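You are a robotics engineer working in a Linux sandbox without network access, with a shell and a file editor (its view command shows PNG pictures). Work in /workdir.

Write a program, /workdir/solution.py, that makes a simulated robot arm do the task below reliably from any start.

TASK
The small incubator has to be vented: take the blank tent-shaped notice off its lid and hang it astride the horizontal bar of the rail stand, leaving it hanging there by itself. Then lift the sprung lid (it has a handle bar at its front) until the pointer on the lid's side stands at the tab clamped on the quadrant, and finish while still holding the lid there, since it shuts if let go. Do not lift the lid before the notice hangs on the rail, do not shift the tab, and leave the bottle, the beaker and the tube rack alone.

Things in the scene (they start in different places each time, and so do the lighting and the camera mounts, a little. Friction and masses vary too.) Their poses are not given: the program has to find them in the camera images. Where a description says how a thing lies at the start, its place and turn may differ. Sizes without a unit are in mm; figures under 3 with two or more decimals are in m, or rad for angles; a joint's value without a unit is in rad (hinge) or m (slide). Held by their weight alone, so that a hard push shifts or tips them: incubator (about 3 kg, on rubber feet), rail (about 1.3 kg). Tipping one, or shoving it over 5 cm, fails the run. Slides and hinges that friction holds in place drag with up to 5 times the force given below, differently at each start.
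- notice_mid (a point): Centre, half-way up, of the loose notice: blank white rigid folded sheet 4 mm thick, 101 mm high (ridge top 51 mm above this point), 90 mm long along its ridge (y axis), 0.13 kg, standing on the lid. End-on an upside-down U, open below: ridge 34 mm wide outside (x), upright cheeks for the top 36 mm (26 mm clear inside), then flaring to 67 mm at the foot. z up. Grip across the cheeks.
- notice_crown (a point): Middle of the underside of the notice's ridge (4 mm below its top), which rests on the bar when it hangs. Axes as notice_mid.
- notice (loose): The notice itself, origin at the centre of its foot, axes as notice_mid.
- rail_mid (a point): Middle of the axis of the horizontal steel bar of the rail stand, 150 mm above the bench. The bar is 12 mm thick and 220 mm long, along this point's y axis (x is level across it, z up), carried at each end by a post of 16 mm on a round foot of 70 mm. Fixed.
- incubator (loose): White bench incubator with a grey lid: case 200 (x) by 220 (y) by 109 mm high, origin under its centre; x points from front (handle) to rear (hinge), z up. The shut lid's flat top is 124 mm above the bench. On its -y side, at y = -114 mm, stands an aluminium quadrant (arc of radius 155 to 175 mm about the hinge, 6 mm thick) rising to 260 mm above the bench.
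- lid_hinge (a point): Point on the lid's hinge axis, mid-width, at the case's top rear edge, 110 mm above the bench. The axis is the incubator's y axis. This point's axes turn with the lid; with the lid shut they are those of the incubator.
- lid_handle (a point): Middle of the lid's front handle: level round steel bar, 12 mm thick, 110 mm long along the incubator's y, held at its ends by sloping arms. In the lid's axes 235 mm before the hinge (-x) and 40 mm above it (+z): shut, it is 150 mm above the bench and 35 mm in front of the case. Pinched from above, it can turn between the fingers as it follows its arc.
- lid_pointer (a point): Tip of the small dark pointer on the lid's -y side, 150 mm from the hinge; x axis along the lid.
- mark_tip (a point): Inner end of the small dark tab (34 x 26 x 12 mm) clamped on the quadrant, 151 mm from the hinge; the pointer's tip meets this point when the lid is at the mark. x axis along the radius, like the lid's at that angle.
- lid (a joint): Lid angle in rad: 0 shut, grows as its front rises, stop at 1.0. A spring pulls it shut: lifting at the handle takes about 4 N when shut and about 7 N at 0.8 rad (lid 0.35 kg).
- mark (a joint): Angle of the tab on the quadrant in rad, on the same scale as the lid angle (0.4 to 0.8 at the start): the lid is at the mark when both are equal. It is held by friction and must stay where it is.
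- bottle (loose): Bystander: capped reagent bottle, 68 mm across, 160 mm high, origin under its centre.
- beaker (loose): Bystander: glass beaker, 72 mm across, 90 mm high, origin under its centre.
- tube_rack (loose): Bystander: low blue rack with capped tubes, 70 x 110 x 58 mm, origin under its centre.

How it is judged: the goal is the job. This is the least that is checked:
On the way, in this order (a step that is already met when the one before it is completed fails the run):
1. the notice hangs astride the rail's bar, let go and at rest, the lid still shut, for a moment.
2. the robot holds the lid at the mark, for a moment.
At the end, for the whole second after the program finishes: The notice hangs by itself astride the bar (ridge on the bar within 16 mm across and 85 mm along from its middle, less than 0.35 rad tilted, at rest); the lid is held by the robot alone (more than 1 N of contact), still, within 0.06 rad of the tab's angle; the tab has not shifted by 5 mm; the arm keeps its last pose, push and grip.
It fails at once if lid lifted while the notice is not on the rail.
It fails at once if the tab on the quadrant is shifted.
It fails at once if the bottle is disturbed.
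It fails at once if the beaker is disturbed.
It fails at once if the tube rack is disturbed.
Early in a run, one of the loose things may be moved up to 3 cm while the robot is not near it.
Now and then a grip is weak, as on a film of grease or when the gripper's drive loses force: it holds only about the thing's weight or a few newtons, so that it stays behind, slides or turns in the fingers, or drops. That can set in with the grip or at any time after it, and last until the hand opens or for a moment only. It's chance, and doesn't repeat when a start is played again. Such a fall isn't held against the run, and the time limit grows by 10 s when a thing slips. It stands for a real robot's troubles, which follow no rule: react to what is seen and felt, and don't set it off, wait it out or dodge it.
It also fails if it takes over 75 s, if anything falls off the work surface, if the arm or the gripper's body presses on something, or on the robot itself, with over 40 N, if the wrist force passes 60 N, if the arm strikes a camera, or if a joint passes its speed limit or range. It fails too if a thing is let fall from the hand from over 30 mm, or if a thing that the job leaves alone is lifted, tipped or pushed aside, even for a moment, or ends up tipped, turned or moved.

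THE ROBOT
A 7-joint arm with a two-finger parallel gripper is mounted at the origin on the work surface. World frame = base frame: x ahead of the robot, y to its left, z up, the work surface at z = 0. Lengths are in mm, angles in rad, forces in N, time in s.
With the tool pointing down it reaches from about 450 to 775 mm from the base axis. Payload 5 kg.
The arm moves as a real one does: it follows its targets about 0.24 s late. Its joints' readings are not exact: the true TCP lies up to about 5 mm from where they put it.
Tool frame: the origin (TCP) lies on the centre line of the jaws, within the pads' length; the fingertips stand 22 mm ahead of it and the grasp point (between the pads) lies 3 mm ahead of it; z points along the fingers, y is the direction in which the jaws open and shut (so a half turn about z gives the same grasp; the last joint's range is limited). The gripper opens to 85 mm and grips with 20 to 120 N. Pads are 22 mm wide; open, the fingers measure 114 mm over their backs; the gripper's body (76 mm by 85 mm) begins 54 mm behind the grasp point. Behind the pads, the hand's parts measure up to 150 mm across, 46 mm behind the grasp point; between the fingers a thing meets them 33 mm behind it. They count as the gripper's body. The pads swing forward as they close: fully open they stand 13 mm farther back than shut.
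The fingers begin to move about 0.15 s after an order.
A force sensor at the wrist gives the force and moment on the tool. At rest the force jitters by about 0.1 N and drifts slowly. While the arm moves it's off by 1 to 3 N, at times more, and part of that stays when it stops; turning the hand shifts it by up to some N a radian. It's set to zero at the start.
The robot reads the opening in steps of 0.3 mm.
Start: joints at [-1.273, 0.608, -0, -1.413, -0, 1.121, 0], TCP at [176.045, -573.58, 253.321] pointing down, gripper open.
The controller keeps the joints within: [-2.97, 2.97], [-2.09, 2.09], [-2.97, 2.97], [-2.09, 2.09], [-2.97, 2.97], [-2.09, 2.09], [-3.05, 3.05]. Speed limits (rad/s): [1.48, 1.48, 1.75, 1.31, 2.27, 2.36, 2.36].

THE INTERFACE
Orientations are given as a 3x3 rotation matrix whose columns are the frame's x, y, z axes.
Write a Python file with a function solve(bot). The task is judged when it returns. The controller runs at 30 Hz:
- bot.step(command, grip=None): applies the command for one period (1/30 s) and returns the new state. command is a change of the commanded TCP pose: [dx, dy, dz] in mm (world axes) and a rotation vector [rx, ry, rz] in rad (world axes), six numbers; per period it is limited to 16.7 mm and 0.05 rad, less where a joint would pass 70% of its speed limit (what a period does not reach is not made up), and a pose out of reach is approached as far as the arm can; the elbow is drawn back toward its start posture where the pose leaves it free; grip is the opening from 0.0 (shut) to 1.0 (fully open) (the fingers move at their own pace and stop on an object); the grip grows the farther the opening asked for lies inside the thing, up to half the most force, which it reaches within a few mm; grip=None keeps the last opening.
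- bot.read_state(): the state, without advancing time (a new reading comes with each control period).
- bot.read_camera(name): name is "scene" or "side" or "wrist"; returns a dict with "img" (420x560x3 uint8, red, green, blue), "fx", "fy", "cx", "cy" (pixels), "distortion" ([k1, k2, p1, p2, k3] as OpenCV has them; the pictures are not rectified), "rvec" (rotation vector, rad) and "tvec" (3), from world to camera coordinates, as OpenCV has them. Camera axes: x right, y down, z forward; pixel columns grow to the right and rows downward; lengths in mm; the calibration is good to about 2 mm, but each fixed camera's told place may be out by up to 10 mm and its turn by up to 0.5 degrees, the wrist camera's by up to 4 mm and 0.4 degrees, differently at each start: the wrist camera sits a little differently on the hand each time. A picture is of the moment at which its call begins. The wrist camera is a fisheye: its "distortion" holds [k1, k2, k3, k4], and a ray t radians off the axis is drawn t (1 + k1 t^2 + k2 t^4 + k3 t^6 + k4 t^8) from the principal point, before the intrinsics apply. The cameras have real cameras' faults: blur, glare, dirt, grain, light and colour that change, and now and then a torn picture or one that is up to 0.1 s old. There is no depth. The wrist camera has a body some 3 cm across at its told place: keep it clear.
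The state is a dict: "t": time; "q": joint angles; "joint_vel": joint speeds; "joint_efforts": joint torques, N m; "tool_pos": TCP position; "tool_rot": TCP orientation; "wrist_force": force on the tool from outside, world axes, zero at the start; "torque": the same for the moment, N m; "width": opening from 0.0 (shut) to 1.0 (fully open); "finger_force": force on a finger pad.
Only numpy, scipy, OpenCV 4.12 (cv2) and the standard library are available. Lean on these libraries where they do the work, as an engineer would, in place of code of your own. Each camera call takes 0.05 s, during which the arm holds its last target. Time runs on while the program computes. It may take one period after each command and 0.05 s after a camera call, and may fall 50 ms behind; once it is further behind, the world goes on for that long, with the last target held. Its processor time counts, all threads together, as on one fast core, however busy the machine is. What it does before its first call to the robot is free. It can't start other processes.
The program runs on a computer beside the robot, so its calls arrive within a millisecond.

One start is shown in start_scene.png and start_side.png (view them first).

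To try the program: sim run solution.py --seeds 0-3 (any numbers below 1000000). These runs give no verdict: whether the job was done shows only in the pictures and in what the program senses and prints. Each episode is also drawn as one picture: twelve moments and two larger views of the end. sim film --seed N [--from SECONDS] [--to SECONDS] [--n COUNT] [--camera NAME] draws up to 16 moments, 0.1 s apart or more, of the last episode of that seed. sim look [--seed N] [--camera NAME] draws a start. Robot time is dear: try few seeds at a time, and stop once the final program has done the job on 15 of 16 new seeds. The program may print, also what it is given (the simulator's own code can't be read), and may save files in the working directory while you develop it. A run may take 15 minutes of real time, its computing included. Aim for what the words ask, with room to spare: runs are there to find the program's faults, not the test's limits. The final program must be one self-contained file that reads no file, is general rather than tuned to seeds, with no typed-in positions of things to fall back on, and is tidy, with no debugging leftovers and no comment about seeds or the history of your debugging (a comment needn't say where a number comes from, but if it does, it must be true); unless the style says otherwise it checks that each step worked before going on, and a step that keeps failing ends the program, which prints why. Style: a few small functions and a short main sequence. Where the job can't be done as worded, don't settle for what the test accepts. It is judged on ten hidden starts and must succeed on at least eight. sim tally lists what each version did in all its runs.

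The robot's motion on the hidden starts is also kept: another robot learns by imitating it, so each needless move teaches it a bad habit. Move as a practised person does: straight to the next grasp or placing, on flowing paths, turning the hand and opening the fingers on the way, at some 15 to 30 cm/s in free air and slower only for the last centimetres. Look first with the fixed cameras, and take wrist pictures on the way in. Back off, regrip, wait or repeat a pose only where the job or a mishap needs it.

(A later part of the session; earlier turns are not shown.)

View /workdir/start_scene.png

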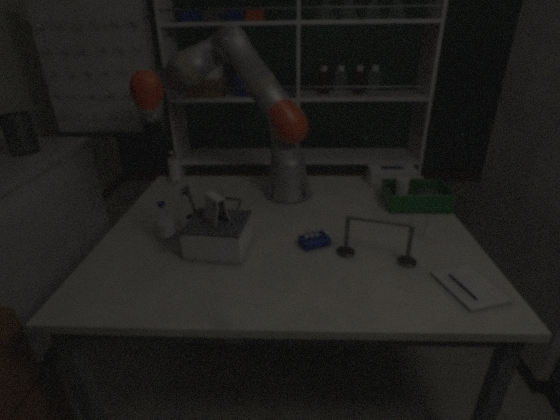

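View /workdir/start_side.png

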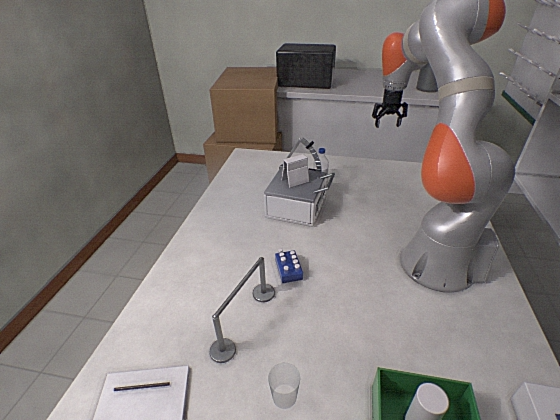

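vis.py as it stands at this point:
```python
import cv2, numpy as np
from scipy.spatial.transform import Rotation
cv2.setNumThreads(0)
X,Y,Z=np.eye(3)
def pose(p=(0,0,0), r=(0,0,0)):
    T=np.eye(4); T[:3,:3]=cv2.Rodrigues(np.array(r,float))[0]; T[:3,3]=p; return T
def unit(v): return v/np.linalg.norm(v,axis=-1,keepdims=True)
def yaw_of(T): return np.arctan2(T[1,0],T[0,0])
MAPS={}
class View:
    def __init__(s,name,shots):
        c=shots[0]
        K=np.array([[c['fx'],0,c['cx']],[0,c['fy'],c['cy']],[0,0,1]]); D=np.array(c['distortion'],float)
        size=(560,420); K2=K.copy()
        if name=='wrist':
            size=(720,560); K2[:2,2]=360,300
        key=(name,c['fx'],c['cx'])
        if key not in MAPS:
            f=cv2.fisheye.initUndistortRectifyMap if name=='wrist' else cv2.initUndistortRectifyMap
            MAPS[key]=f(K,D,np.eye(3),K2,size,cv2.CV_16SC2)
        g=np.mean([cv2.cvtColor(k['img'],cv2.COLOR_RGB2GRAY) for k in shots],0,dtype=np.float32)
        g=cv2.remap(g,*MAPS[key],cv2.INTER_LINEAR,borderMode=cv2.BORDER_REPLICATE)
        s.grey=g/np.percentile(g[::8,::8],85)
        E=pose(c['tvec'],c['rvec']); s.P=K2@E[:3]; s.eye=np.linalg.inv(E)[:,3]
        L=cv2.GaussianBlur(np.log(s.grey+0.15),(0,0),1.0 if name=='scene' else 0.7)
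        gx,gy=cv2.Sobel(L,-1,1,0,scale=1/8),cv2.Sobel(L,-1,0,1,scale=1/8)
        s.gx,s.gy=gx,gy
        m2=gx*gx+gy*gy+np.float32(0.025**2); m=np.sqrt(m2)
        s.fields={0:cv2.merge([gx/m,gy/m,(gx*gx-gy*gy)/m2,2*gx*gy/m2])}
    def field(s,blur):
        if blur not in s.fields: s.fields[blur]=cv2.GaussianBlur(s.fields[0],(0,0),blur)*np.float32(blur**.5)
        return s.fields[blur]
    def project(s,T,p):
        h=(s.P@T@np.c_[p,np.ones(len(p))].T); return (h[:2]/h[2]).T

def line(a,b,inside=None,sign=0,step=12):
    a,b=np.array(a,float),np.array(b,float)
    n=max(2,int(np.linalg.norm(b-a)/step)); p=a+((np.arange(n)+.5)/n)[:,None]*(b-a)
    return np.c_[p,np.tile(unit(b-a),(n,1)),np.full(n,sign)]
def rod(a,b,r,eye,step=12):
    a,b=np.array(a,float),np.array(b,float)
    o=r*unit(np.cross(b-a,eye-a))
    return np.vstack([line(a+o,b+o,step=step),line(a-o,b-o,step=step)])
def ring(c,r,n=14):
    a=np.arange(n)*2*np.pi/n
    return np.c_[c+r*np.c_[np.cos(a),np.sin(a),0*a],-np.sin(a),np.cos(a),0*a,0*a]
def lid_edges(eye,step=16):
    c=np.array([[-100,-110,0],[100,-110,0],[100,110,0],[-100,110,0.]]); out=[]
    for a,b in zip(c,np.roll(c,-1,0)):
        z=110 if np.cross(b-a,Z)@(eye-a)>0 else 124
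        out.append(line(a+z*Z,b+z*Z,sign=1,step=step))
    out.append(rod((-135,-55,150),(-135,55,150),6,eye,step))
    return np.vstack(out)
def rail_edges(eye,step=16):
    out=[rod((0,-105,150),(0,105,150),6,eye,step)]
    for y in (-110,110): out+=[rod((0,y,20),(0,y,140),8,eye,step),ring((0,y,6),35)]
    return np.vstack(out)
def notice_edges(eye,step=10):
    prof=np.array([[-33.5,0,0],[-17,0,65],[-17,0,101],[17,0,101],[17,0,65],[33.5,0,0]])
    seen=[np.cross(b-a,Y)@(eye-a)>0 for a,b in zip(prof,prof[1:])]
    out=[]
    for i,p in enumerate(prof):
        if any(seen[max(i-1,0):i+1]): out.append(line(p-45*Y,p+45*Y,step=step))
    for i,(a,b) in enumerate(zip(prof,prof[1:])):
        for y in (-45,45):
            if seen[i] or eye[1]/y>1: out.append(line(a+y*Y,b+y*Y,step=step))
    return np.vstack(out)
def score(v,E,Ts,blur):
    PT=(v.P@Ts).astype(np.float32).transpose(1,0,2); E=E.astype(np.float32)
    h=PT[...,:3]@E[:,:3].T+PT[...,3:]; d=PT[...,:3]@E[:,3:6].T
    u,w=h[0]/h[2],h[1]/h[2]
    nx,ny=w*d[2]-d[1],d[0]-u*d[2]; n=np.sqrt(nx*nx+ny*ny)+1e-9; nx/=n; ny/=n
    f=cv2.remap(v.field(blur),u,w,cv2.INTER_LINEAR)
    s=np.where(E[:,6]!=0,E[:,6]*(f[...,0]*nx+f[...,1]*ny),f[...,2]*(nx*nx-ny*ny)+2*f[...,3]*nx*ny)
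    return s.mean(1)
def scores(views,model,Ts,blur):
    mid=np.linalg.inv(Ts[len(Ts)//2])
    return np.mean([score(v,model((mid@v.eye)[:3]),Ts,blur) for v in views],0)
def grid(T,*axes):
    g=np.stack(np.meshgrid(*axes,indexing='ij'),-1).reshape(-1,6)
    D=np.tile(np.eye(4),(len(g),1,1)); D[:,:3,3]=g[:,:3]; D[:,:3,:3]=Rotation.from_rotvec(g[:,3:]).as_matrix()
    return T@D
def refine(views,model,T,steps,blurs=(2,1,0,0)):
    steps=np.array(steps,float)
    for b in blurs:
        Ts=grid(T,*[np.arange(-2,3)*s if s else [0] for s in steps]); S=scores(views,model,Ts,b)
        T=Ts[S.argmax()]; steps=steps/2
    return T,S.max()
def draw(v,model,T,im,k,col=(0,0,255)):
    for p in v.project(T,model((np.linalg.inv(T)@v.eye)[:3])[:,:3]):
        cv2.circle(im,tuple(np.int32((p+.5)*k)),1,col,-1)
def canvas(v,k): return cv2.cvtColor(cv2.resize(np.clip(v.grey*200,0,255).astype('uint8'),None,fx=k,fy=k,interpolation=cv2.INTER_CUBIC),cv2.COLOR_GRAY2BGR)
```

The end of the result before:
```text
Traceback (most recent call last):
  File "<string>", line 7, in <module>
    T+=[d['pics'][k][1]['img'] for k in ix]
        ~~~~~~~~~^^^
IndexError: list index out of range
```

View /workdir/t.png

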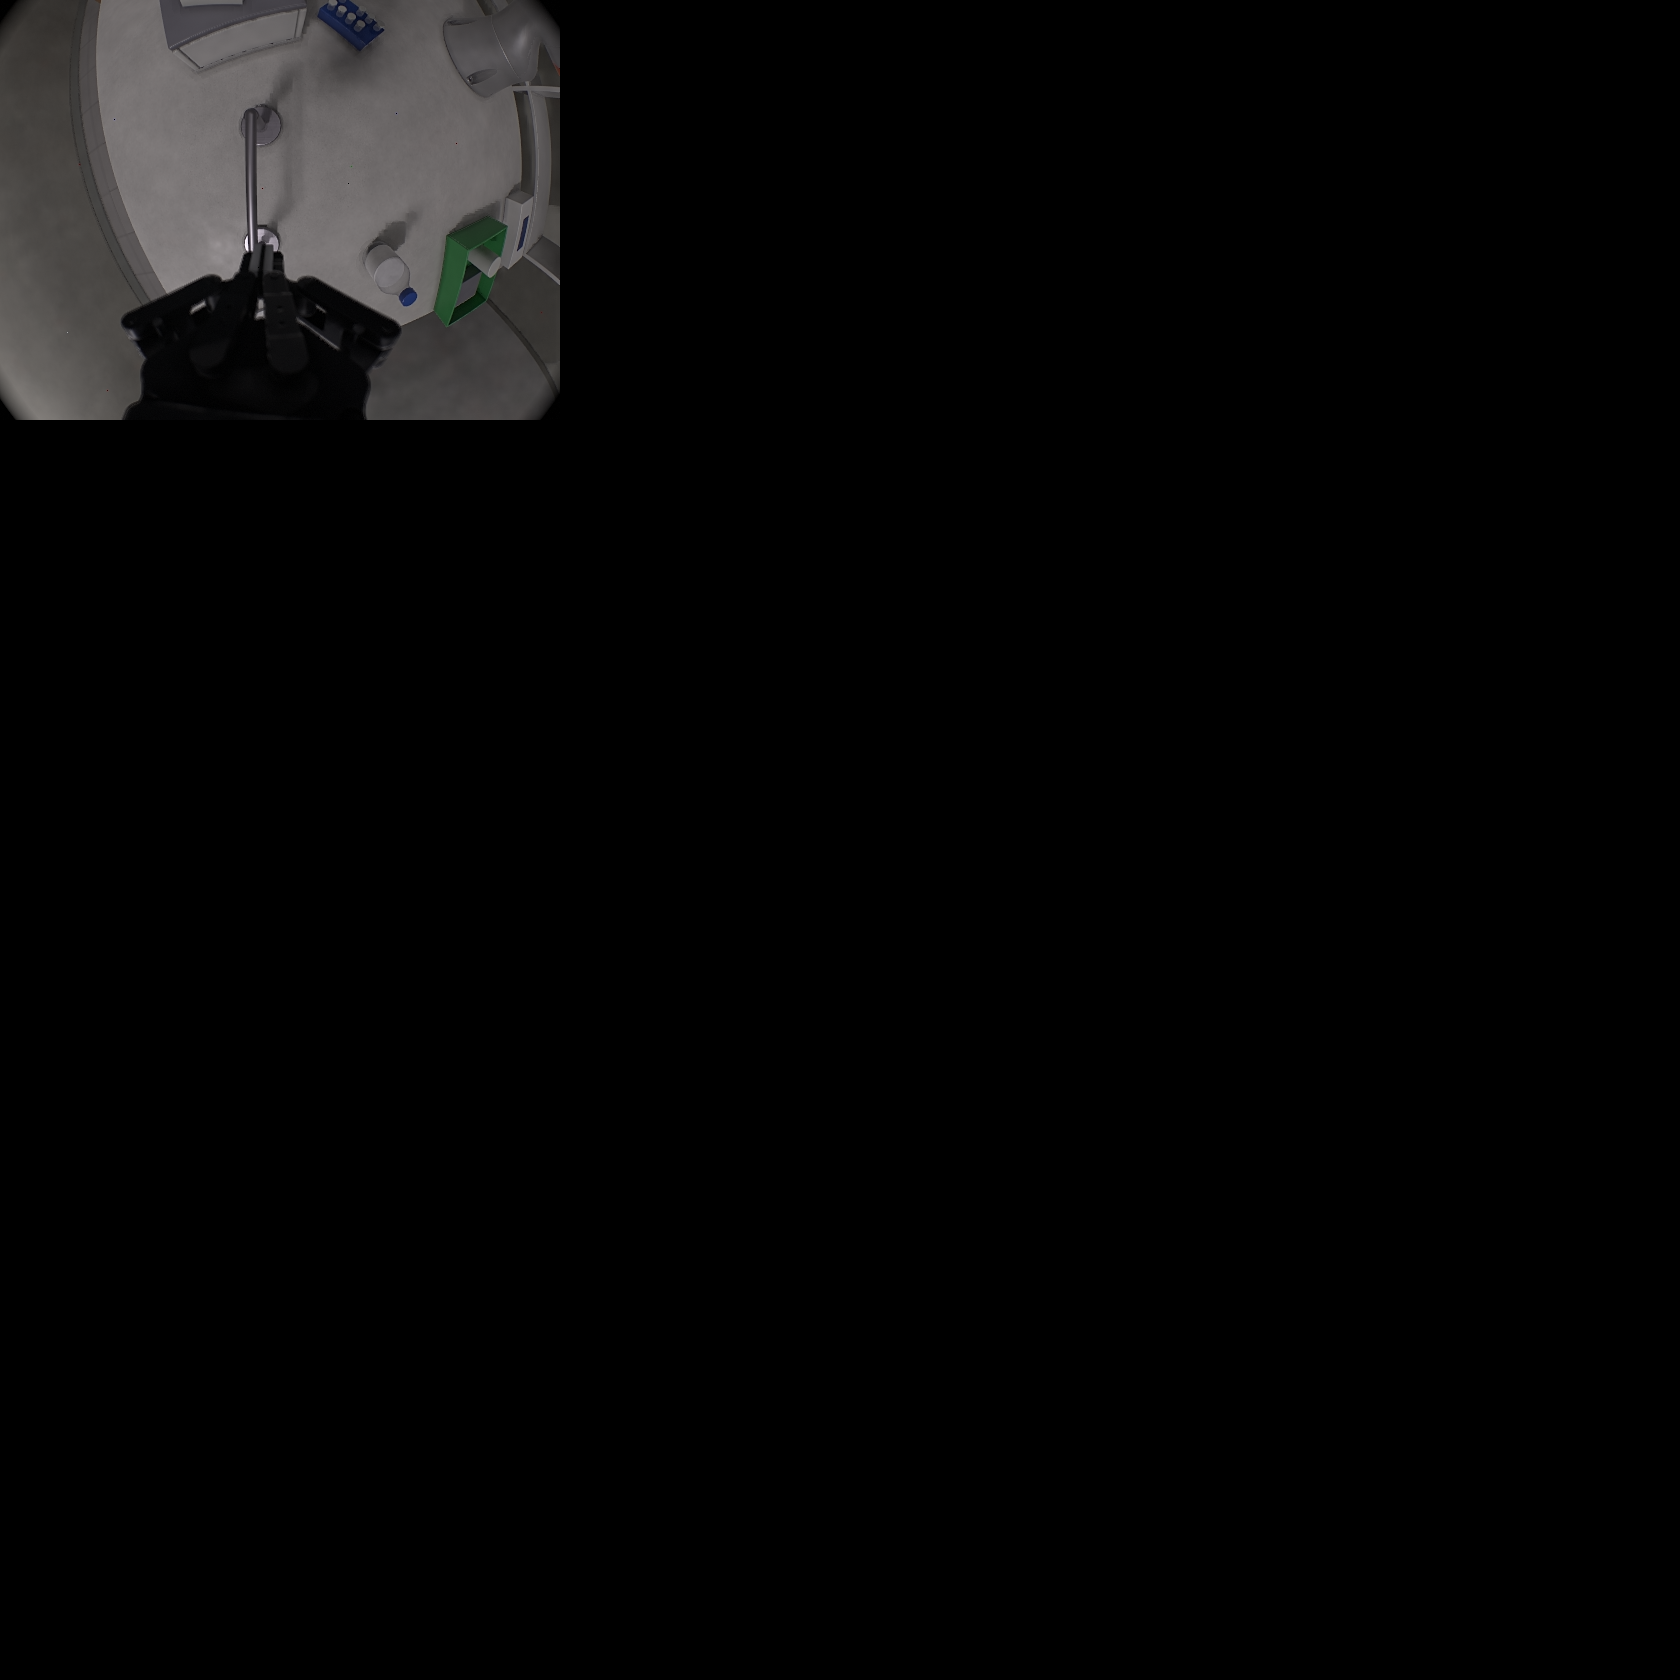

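```bash
cd /workdir; python3 -c "
import cv2,pickle,numpy as np
np.set_printoptions(precision=2,suppress=True,linewidth=150)
T=[]
for i,ix in ((1,(10,15,19,30,34,46)),(0,(7,10,14,21,25,35))):
    d=pickle.load(open('d/f%d.pkl'%i,'rb'))
    T+=[d['pics'][k][1]['img'] for k in ix]
    for s,c in d['pics'][::4]:
        R=cv2.Rodrigues(np.array(c['rvec']))[0];p=-R.T@np.array(c['tvec'])
        print(round(s['t'],2),s['tool_rot'].T@(p-s['tool_pos']),cv2.Rodrigues(s['tool_rot'].T@R.T)[0].ravel()*57.3)
for s,c in d['log'][:130:3]: print(round(s['t'],3),s['tool_pos'],c[:3,3],s['wrist_force'])
cv2.imwrite('t.png',np.vstack([np.hstack(T[i:i+3]) for i in (0,3,6,9)])[...,::-1])
"
```

View /workdir/t.png

```text
0.91 [  80.53   10.86 -120.45] [-14.35 -14.38  89.19]
2.44 [  80.5    10.89 -120.41] [-14.36 -14.39  89.19]
3.98 [  80.52   10.9  -120.42] [-14.35 -14.39  89.19]
5.51 [  80.53   10.81 -120.38] [-14.35 -14.39  89.18]
7.04 [  80.51   10.85 -120.45] [-14.35 -14.39  89.19]
8.57 [  80.52   10.86 -120.43] [-14.35 -14.38  89.19]
10.11 [  80.52   10.85 -120.43] [-14.35 -14.39  89.19]
11.64 [  80.52   10.86 -120.43] [-14.35 -14.38  89.19]
13.18 [  80.52   10.86 -120.41] [-14.35 -14.38  89.19]
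15.04 [  80.51   10.88 -120.41] [-14.35 -14.39  89.19]
16.57 [  80.48   10.88 -120.42] [-14.35 -14.39  89.19]
18.11 [  80.49   10.86 -120.43] [-14.35 -14.39  89.19]
0.86 [  80.52   10.82 -120.41] [-14.35 -14.39  89.18]
2.39 [  80.52   10.92 -120.44] [-14.35 -14.39  89.2 ]
3.92 [  80.52   10.84 -120.44] [-14.35 -14.39  89.19]
5.46 [  80.51   10.87 -120.43] [-14.35 -14.39  89.19]
6.99 [  80.53   10.86 -120.45] [-14.35 -14.38  89.19]
8.53 [  80.52   10.85 -120.42] [-14.35 -14.38  89.19]
10.06 [  80.56   10.86 -120.43] [-14.35 -14.39  89.19]
11.93 [  80.53   10.86 -120.41] [-14.35 -14.38  89.19]
13.46 [  80.54   10.86 -120.42] [-14.35 -14.39  89.2 ]
0.558 [ 175.99 -573.59  253.34] [ 176.73 -573.34  254.  ] [-0.   -0.17  0.02]
0.658 [ 176.32 -573.48  253.6 ] [ 183.11 -571.09  259.93] [-0.54 -0.03 -0.47]
0.758 [ 178.67 -572.59  255.79] [ 195.83 -566.45  271.79] [-1.4  -0.52 -1.46]
0.858 [ 185.2  -570.33  261.89] [ 212.95 -559.56  287.99] [-0.88  0.95 -1.71]
1.008 [ 201.34 -564.44  276.86] [ 228.27 -552.8   302.7 ] [-0.33  0.08 -1.24]
1.108 [ 212.78 -559.77  287.72] [ 243.68 -545.95  313.55] [ 0.79 -0.48 -1.36]
1.208 [ 226.15 -554.18  299.05] [ 264.45 -537.05  317.48] [-0.64 -0.8  -0.5 ]
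1.358 [ 250.4  -543.8   310.83] [ 287.02 -526.34  318.46] [-0.05 -1.26  1.67]
1.458 [ 266.2  -536.6   314.74] [ 309.12 -514.69  319.44] [ 0.83 -0.83  0.03]
1.558 [ 284.6  -527.74  317.08] [ 330.71 -502.13  320.42] [-1.04 -2.01 -1.13]
1.708 [ 314.84 -511.56  319.28] [ 351.76 -488.68  321.4 ] [2.48 0.23 1.07]
1.808 [ 331.95 -501.37  320.27] [ 372.22 -474.35  322.37] [ 0.2  -1.18 -0.97]
1.908 [ 349.48 -490.2   321.19] [ 392.07 -459.18  323.35] [-0.15 -1.7  -1.31]
2.008 [ 368.13 -477.34  322.1 ] [ 411.26 -443.2   324.32] [-0.88  0.69 -0.38]
2.158 [ 394.53 -457.21  323.45] [ 429.77 -426.43  325.29] [-0.86 -0.39 -0.45]
2.258 [ 410.01 -444.29  324.2 ] [ 447.57 -408.9   326.26] [ 1.2  -0.41 -0.9 ]
2.358 [ 426.52 -429.5   325.08] [ 464.62 -390.64  327.23] [ 0.16  0.56 -1.04]
2.508 [ 450.98 -405.36  326.41] [ 480.89 -371.69  328.2 ] [-0.48 -0.19 -0.47]
2.608 [ 464.46 -390.85  327.19] [ 496.36 -352.08  329.17] [-0.35 -0.56 -1.77]
2.708 [ 478.5  -374.6   328.02] [ 511.   -331.84  330.13] [ 0.09 -0.68 -1.29]
2.858 [ 500.07 -347.13  329.39] [ 524.78 -311.    331.1 ] [ 1.15  0.24 -0.27]
2.958 [ 511.77 -330.75  330.14] [ 537.68 -289.61  332.06] [ 0.1  -1.   -1.31]
3.058 [ 523.27 -313.37  330.96] [ 549.68 -267.7   333.03] [-1.5  -1.92 -0.62]
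3.158 [ 535.18 -293.99  331.83] [ 560.75 -245.31  333.99] [-1.6   0.23 -1.25]
3.308 [ 551.14 -264.89  333.13] [ 570.88 -222.47  334.95] [ 0.17 -1.33 -0.09]
3.408 [ 560.03 -246.85  333.89] [ 580.03 -199.23  335.91] [-0.78 -0.38 -0.42]
3.508 [ 569.13 -226.6   334.74] [ 588.19 -175.62  336.86] [-1.1   0.25  0.94]
3.658 [ 581.68 -194.71  336.04] [ 594.72 -153.85  337.73] [ 0.49  0.41 -0.25]
3.758 [ 587.85 -176.69  336.8 ] [ 599.53 -135.33  338.47] [-0.27  0.02 -0.12]
3.858 [ 593.35 -158.67  337.53] [ 602.96 -120.19  339.06] [-0.59  1.09 -1.32]
4.008 [ 599.87 -133.84  338.54] [ 605.29 -108.55  339.52] [0.27 0.3  0.23]
4.108 [ 602.6  -121.82  338.96] [ 606.72 -100.56  339.83] [ 0.09  0.08 -0.  ]
4.208 [ 604.59 -112.17  339.38] [607.25 -97.42 339.95] [ 1.18  0.89 -0.31]
4.308 [ 605.95 -105.02  339.65] [607.4  -96.49 339.98] [-0.16  0.14 -0.21]
4.458 [606.93 -99.34 339.83] [607.42 -96.36 339.99] [-1.01  0.2   0.07]
4.558 [607.25 -97.71 339.93] [607.42 -96.36 339.99] [-0.72  0.18 -0.51]
4.658 [607.37 -96.99 339.94] [607.42 -96.36 339.99] [-0.61  0.26 -0.21]
4.758 [607.39 -96.63 339.97] [607.42 -96.36 339.99] [-0.8   0.3  -0.54]
4.858 [607.42 -96.47 339.93] [607.42 -96.36 339.99] [-0.79  0.33 -0.26]
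5.008 [607.44 -96.36 339.95] [607.42 -96.35 338.99] [-0.89  0.13 -0.34]
5.158 [607.49 -96.37 338.62] [607.42 -96.32 329.99] [-0.36 -0.23 -0.4 ]
5.258 [607.52 -96.31 335.18] [607.44 -96.25 312.82] [ 0.07 -0.65  0.9 ]
5.358 [607.67 -96.32 326.83] [607.44 -96.19 296.71] [0.28 0.18 1.23]
5.458 [607.75 -96.27 314.27] [607.45 -96.15 284.26] [-0.53  0.43  0.1 ]
```

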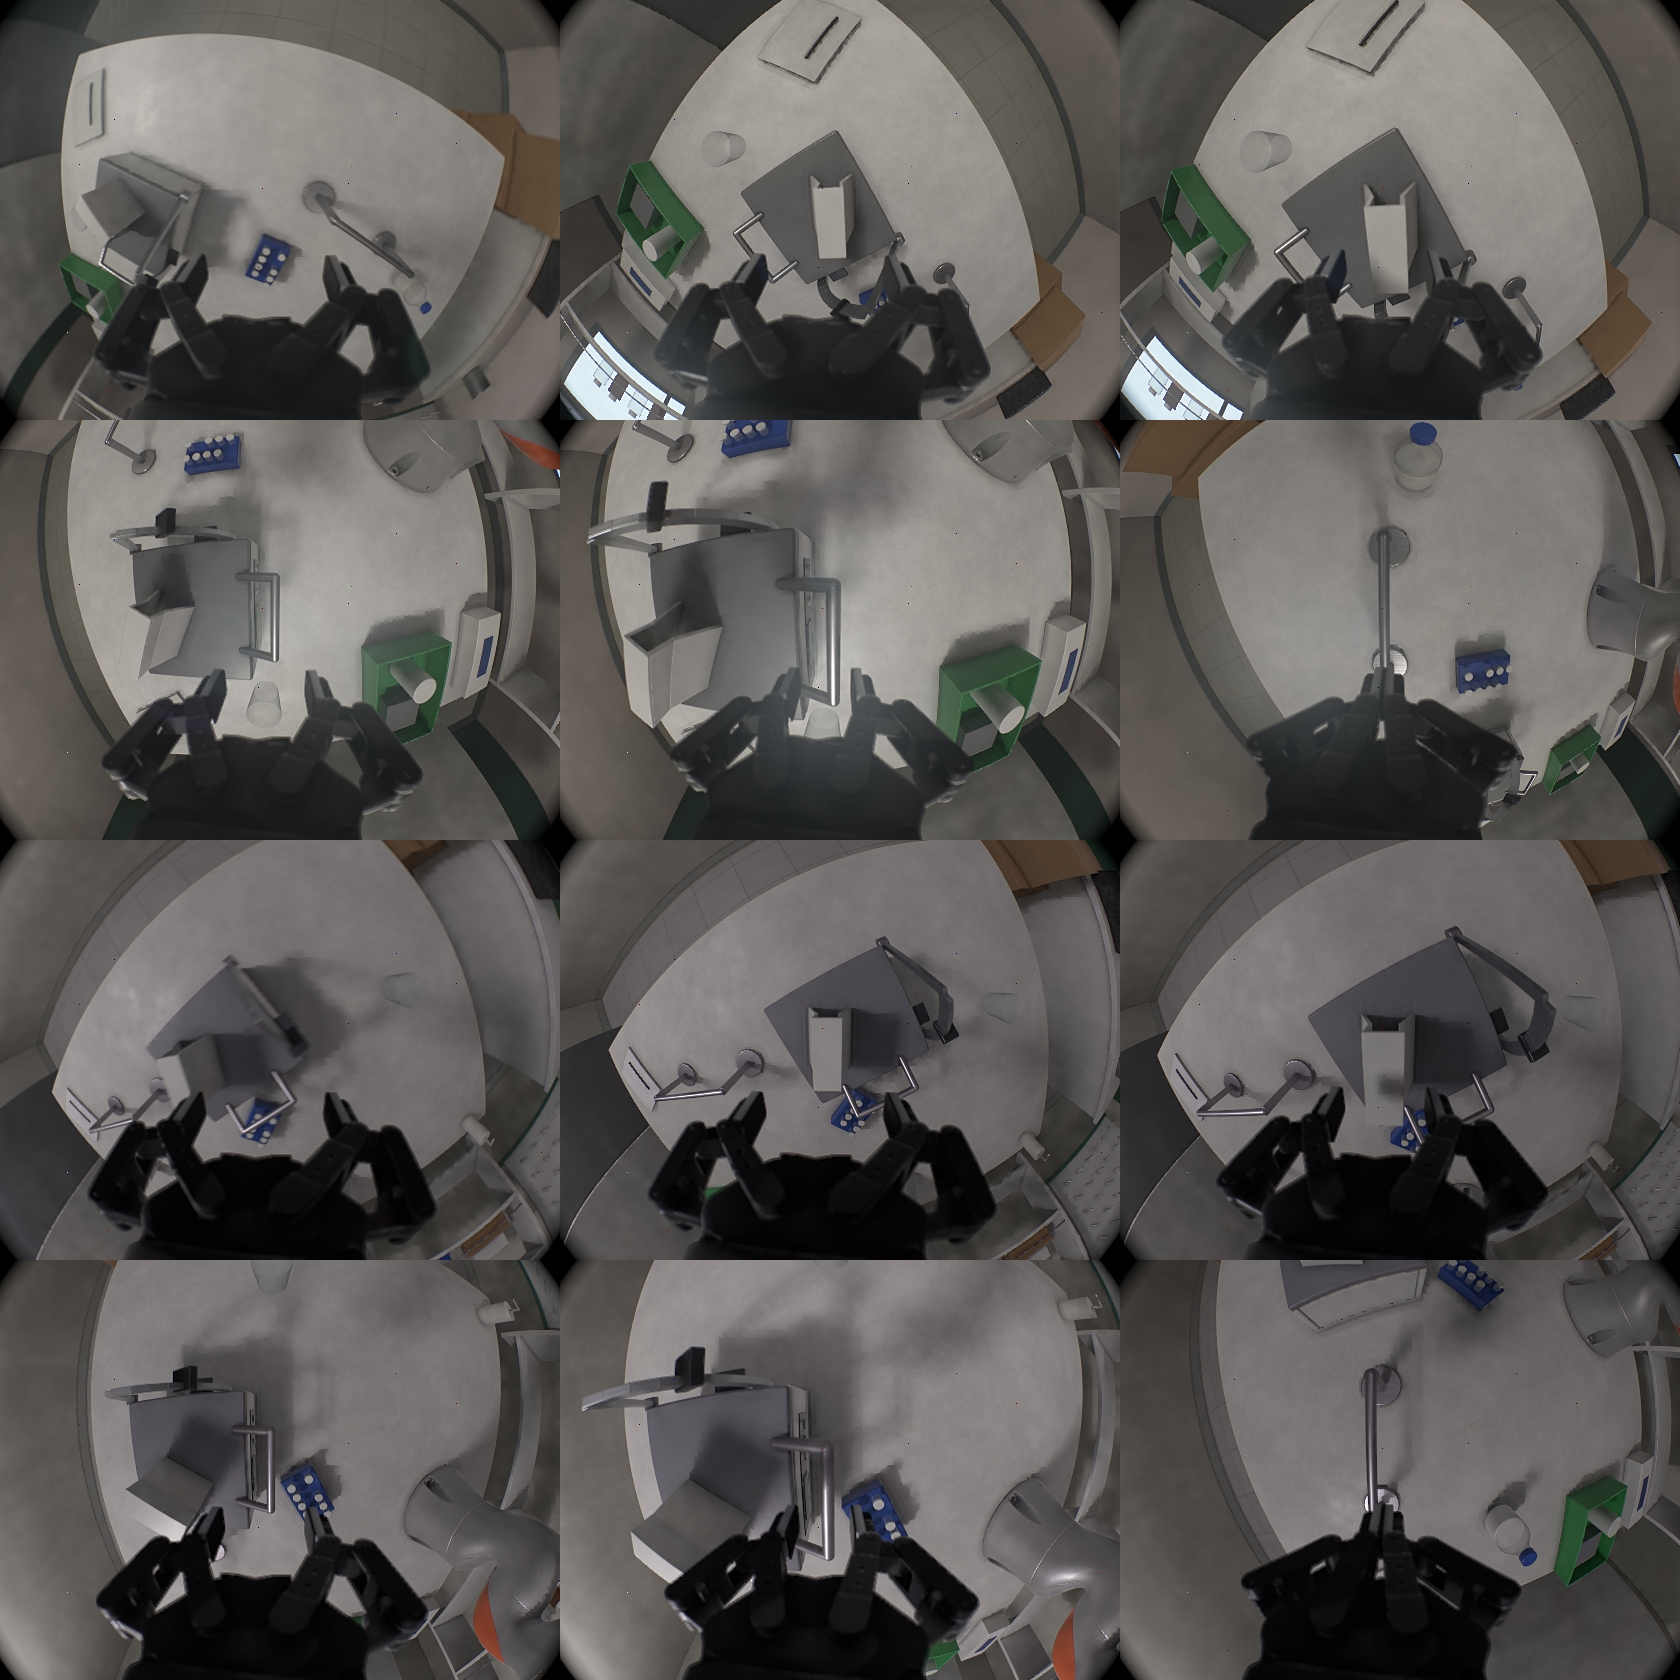

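```bash
cd /workdir; cat > t2.py <<'E'
from vis import *
import pickle
def tool(s):
    T=pose(s['tool_pos']);T[:3,:3]=s['tool_rot'];return T
T=[]
for i in range(12):
    d=pickle.load(open('d/p%d.pkl'%i,'rb')); v=View('wrist',d['wrist'][:1]); H=tool(d['state']); k=4
    v.grey=v.grey**.6
    im=canvas(v,k)
    for s in(-1,1):
        P=np.array([[x,s*y,z] for x in(-11,11) for y in (42.5,49) for z in (9,-28)])
        for p in v.project(H,P): cv2.circle(im,tuple(np.int32((p+.5)*k)),2,(0,0,255),-1)
    T.append(im[330*k:420*k,230*k:470*k])
cv2.imwrite('t.png',np.vstack([np.hstack(T[i:i+2]) for i in range(0,8,2)]))
def inc(e):
    E=[lid_edges(e,6)]
    a=np.linspace(0,1.05,30)
    for r in (155,175):
        for y in (-111,-117): E.append(np.c_[100-r*np.cos(a),0*a+y,110+r*np.sin(a),np.sin(a),0*a,np.cos(a),0*a])
    for y in(-55,55): E.append(rod((-135,y,150),(-85,y,124),5,e,5))
    return np.vstack(E)
T=[]
for i,ix in ((1,(30,34)),(0,(10,21))):
    d=pickle.load(open('d/f%d.pkl'%i,'rb'))
    for k in ix:
        v=View('wrist',[d['pics'][k][1]])
        I,s=refine([v],lambda e:lid_edges(e,8),d['I'],(5,5,3,0,0,.03),(3,2,1,0,0)); print(I[:3,3],yaw_of(I),s,d['I'][:3,3])
        v.grey=v.grey**.7
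        im=canvas(v,3); draw(v,inc,I,im,3); c=np.int32(v.project(I,np.array([[-20,-20,140.]]))[0]*3)
        T.append(cv2.getRectSubPix(im,(950,800),tuple(map(float,c))))
cv2.imwrite('t2.png',np.vstack([np.hstack(T[i:i+2]) for i in (0,2)]))
E
python3 t2.py
```

View /workdir/t.png

View /workdir/t2.png

```text
[521.54633694 300.77079037  -6.1875    ] -0.20999999999999988 0.67262787 [528.3141648  307.35435817   0.        ]
[521.01383683 301.49396246  -6.375     ] -0.2137499999999999 0.5874364 [528.3141648  307.35435817   0.        ]
[ 600.32978483 -129.82908268   -0.75      ] 0.039375000000000014 0.6118076 [ 600.54565982 -136.08398823    0.        ]
[ 599.89614498 -128.60680904   -3.375     ] 0.04875 0.5261705 [ 600.54565982 -136.08398823    0.        ]
```

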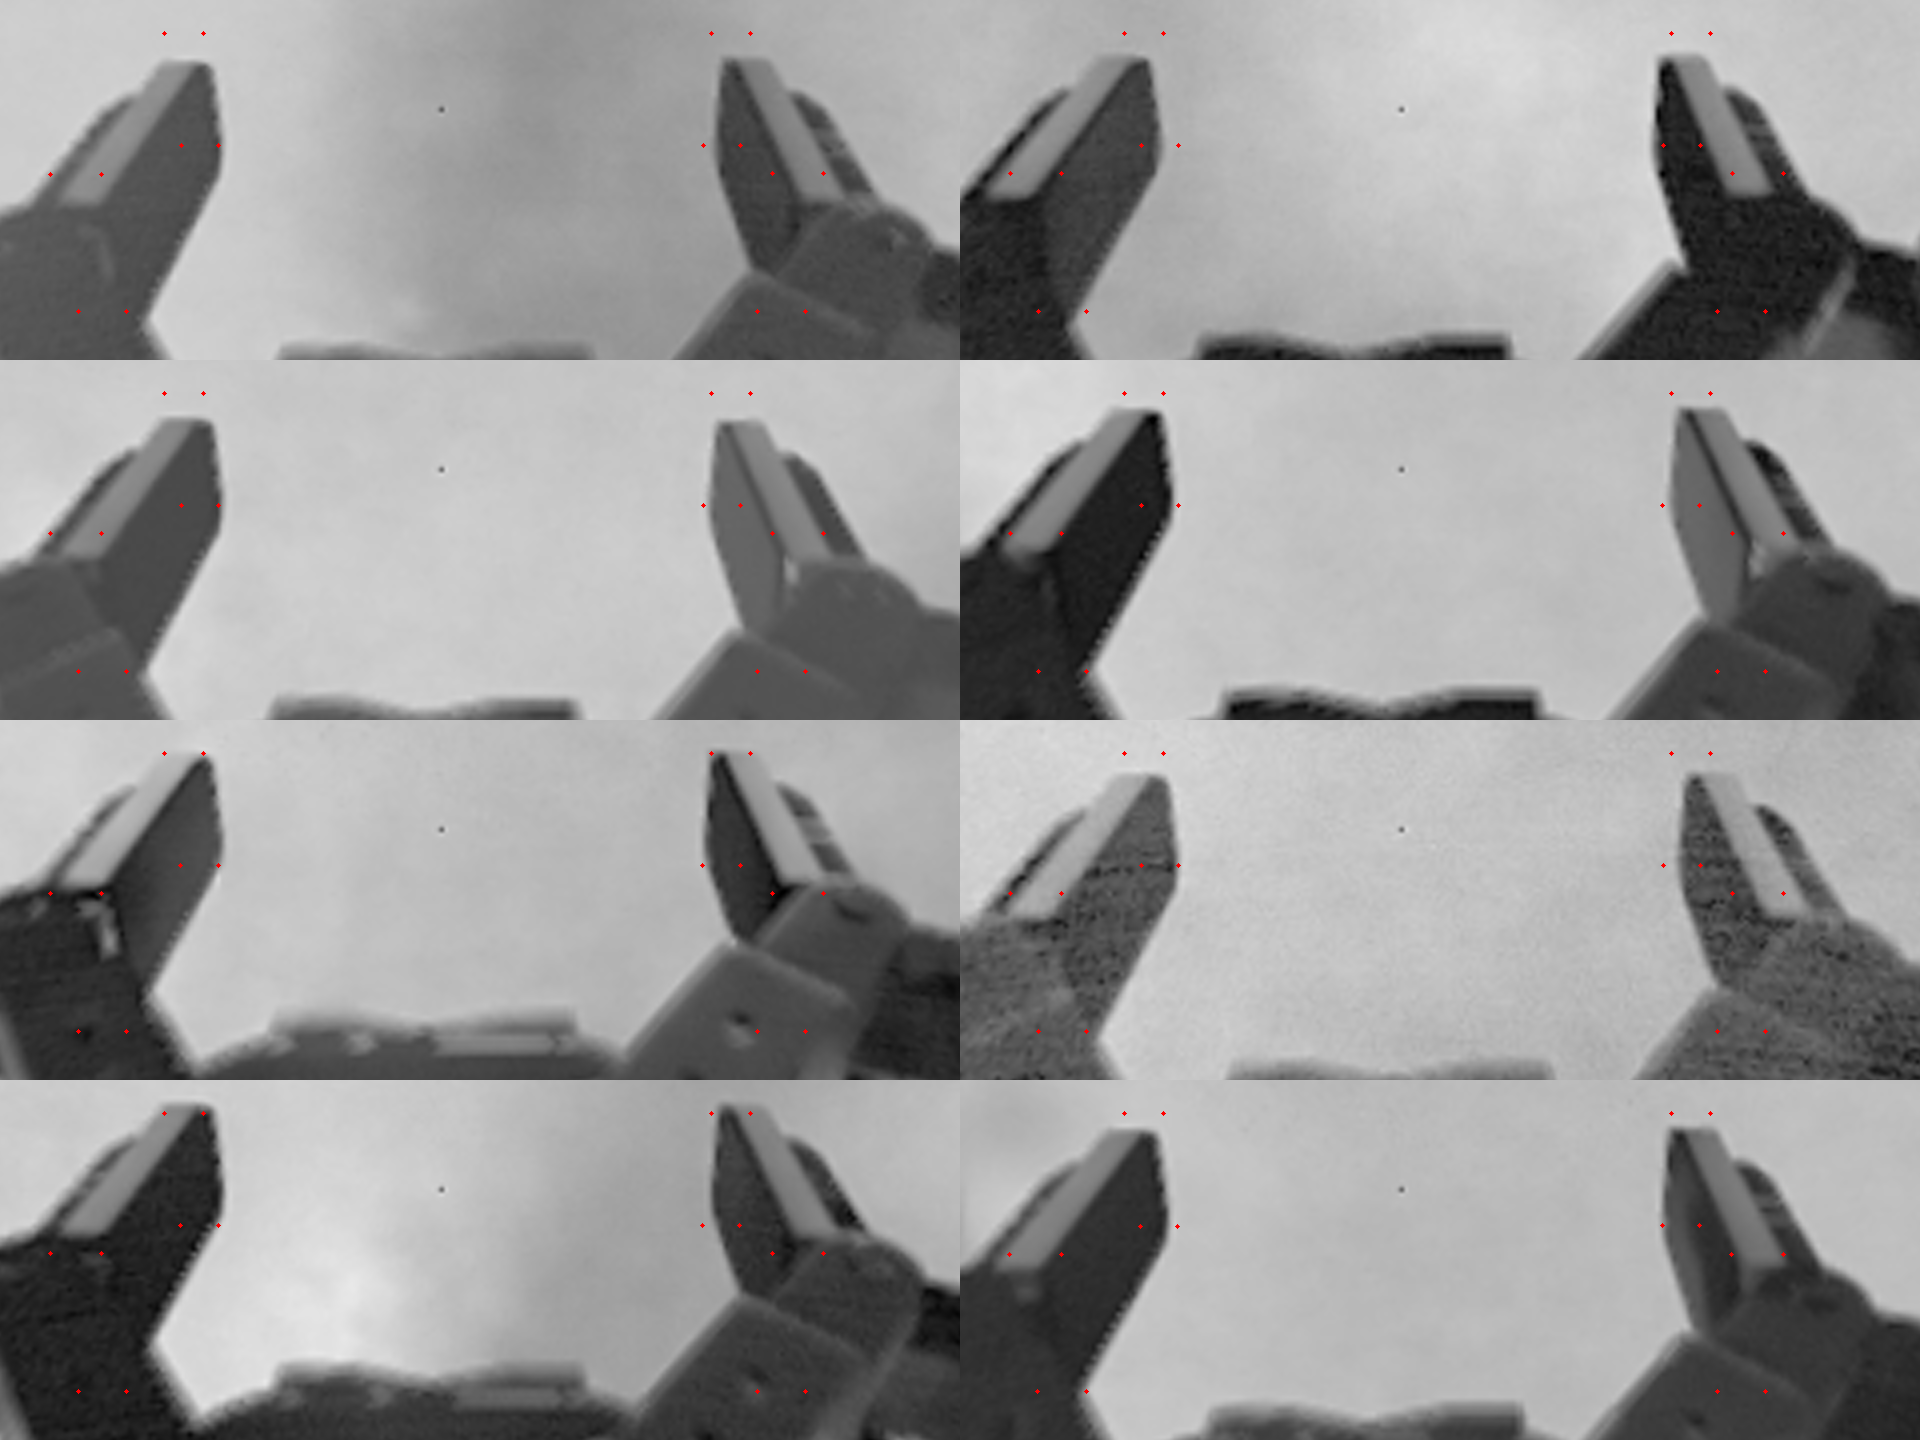

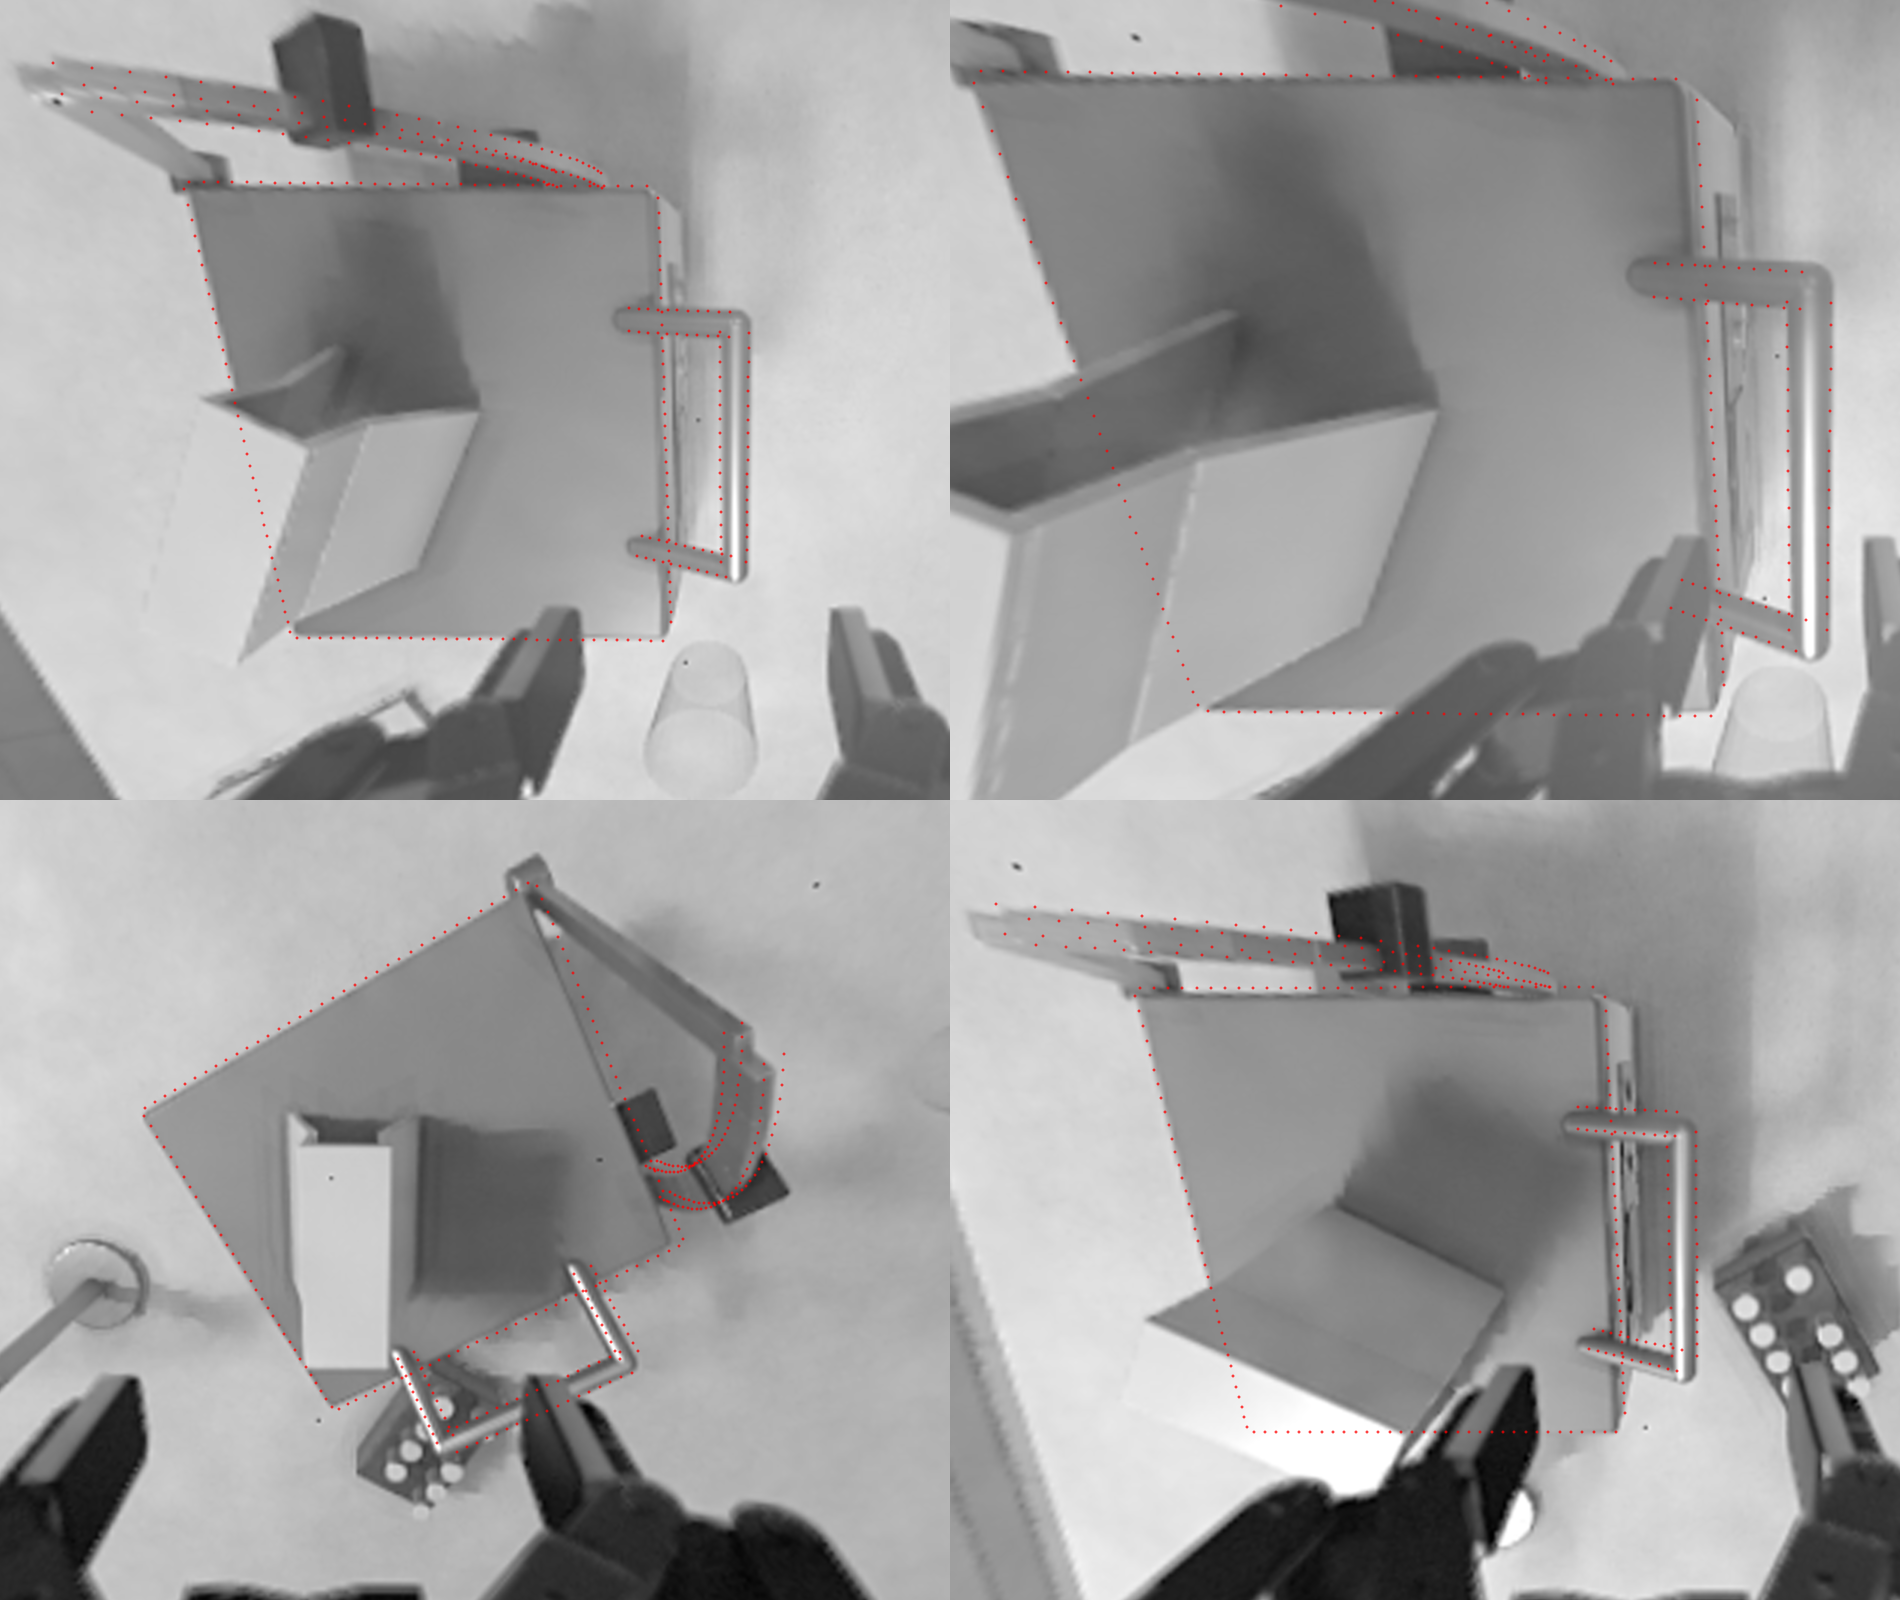

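```bash
cd /workdir; python3 - <<'E'
s=open('vis.py').read()
s=s.replace("m2=gx*gx+gy*gy+np.float32(0.025**2)","m2=cv2.dilate(gx*gx+gy*gy,np.ones((3,3)))+np.float32(0.025**2)")
open('vis.py','w').write(s)
E
cat > t3.py <<'E'
from vis import *
import pickle
np.set_printoptions(precision=2,suppress=True,linewidth=150)
def tool(s):
    T=pose(s['tool_pos']);T[:3,:3]=s['tool_rot'];return T
def pads(e,zt=6):
    E=[]
    for s in (-1,1):
        y=42.5*s
        E+=[line((10,y,zt),(-10,y,zt),sign=s,step=2),line((-11,y,zt-1),(-11,y,zt-21),sign=s,step=2),line((11,y,zt-2),(11,y,zt-30),step=3),line((11,y+s,zt),(11,y+6*s,zt),step=1)]
    return np.vstack(E)
O=[];T=[]
for i in range(12):
    d=pickle.load(open('d/p%d.pkl'%i,'rb')); v=View('wrist',d['wrist'][:1]); H=tool(d['state'])
    F,s=refine([v],pads,H,(2.5,2.5,2.5,0,0,0),(2,1,0,0,0)); o=(np.linalg.inv(H)@F)[:3,3];O.append(o);print(o,s)
    k=4;im=canvas(v,k);draw(v,pads,F,im,k);T.append(im[330*k:420*k,230*k:470*k])
print(np.mean(O,0),np.std(O,0))
cv2.imwrite('t.png',np.vstack([np.hstack(T[i:i+2]) for i in range(0,8,2)]))
E
python3 t3.py
```

```text
[-2.19  1.41 -1.25] 0.6347105
[-0.31 -1.88 -0.16] 0.67325526
[-2.97  0.47  0.16] 0.6744728
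[ 0.47  0.31 -2.34] 0.7454012
[1.72 0.94 4.22] 0.66294676
[ 1.25  1.87 -1.56] 0.6605661
[2.81 0.94 1.72] 0.64299154
[-0.31 -0.94 -1.87] 0.6480463
[-0.16 -0.94 -2.19] 0.6970538
[-2.5   1.72 -0.62] 0.70014995
[-0.62  2.19  0.  ] 0.5978799
[-1.09 -1.72  2.66] 0.68191767
[-0.33  0.36 -0.1 ] [1.66 1.35 1.96]
```

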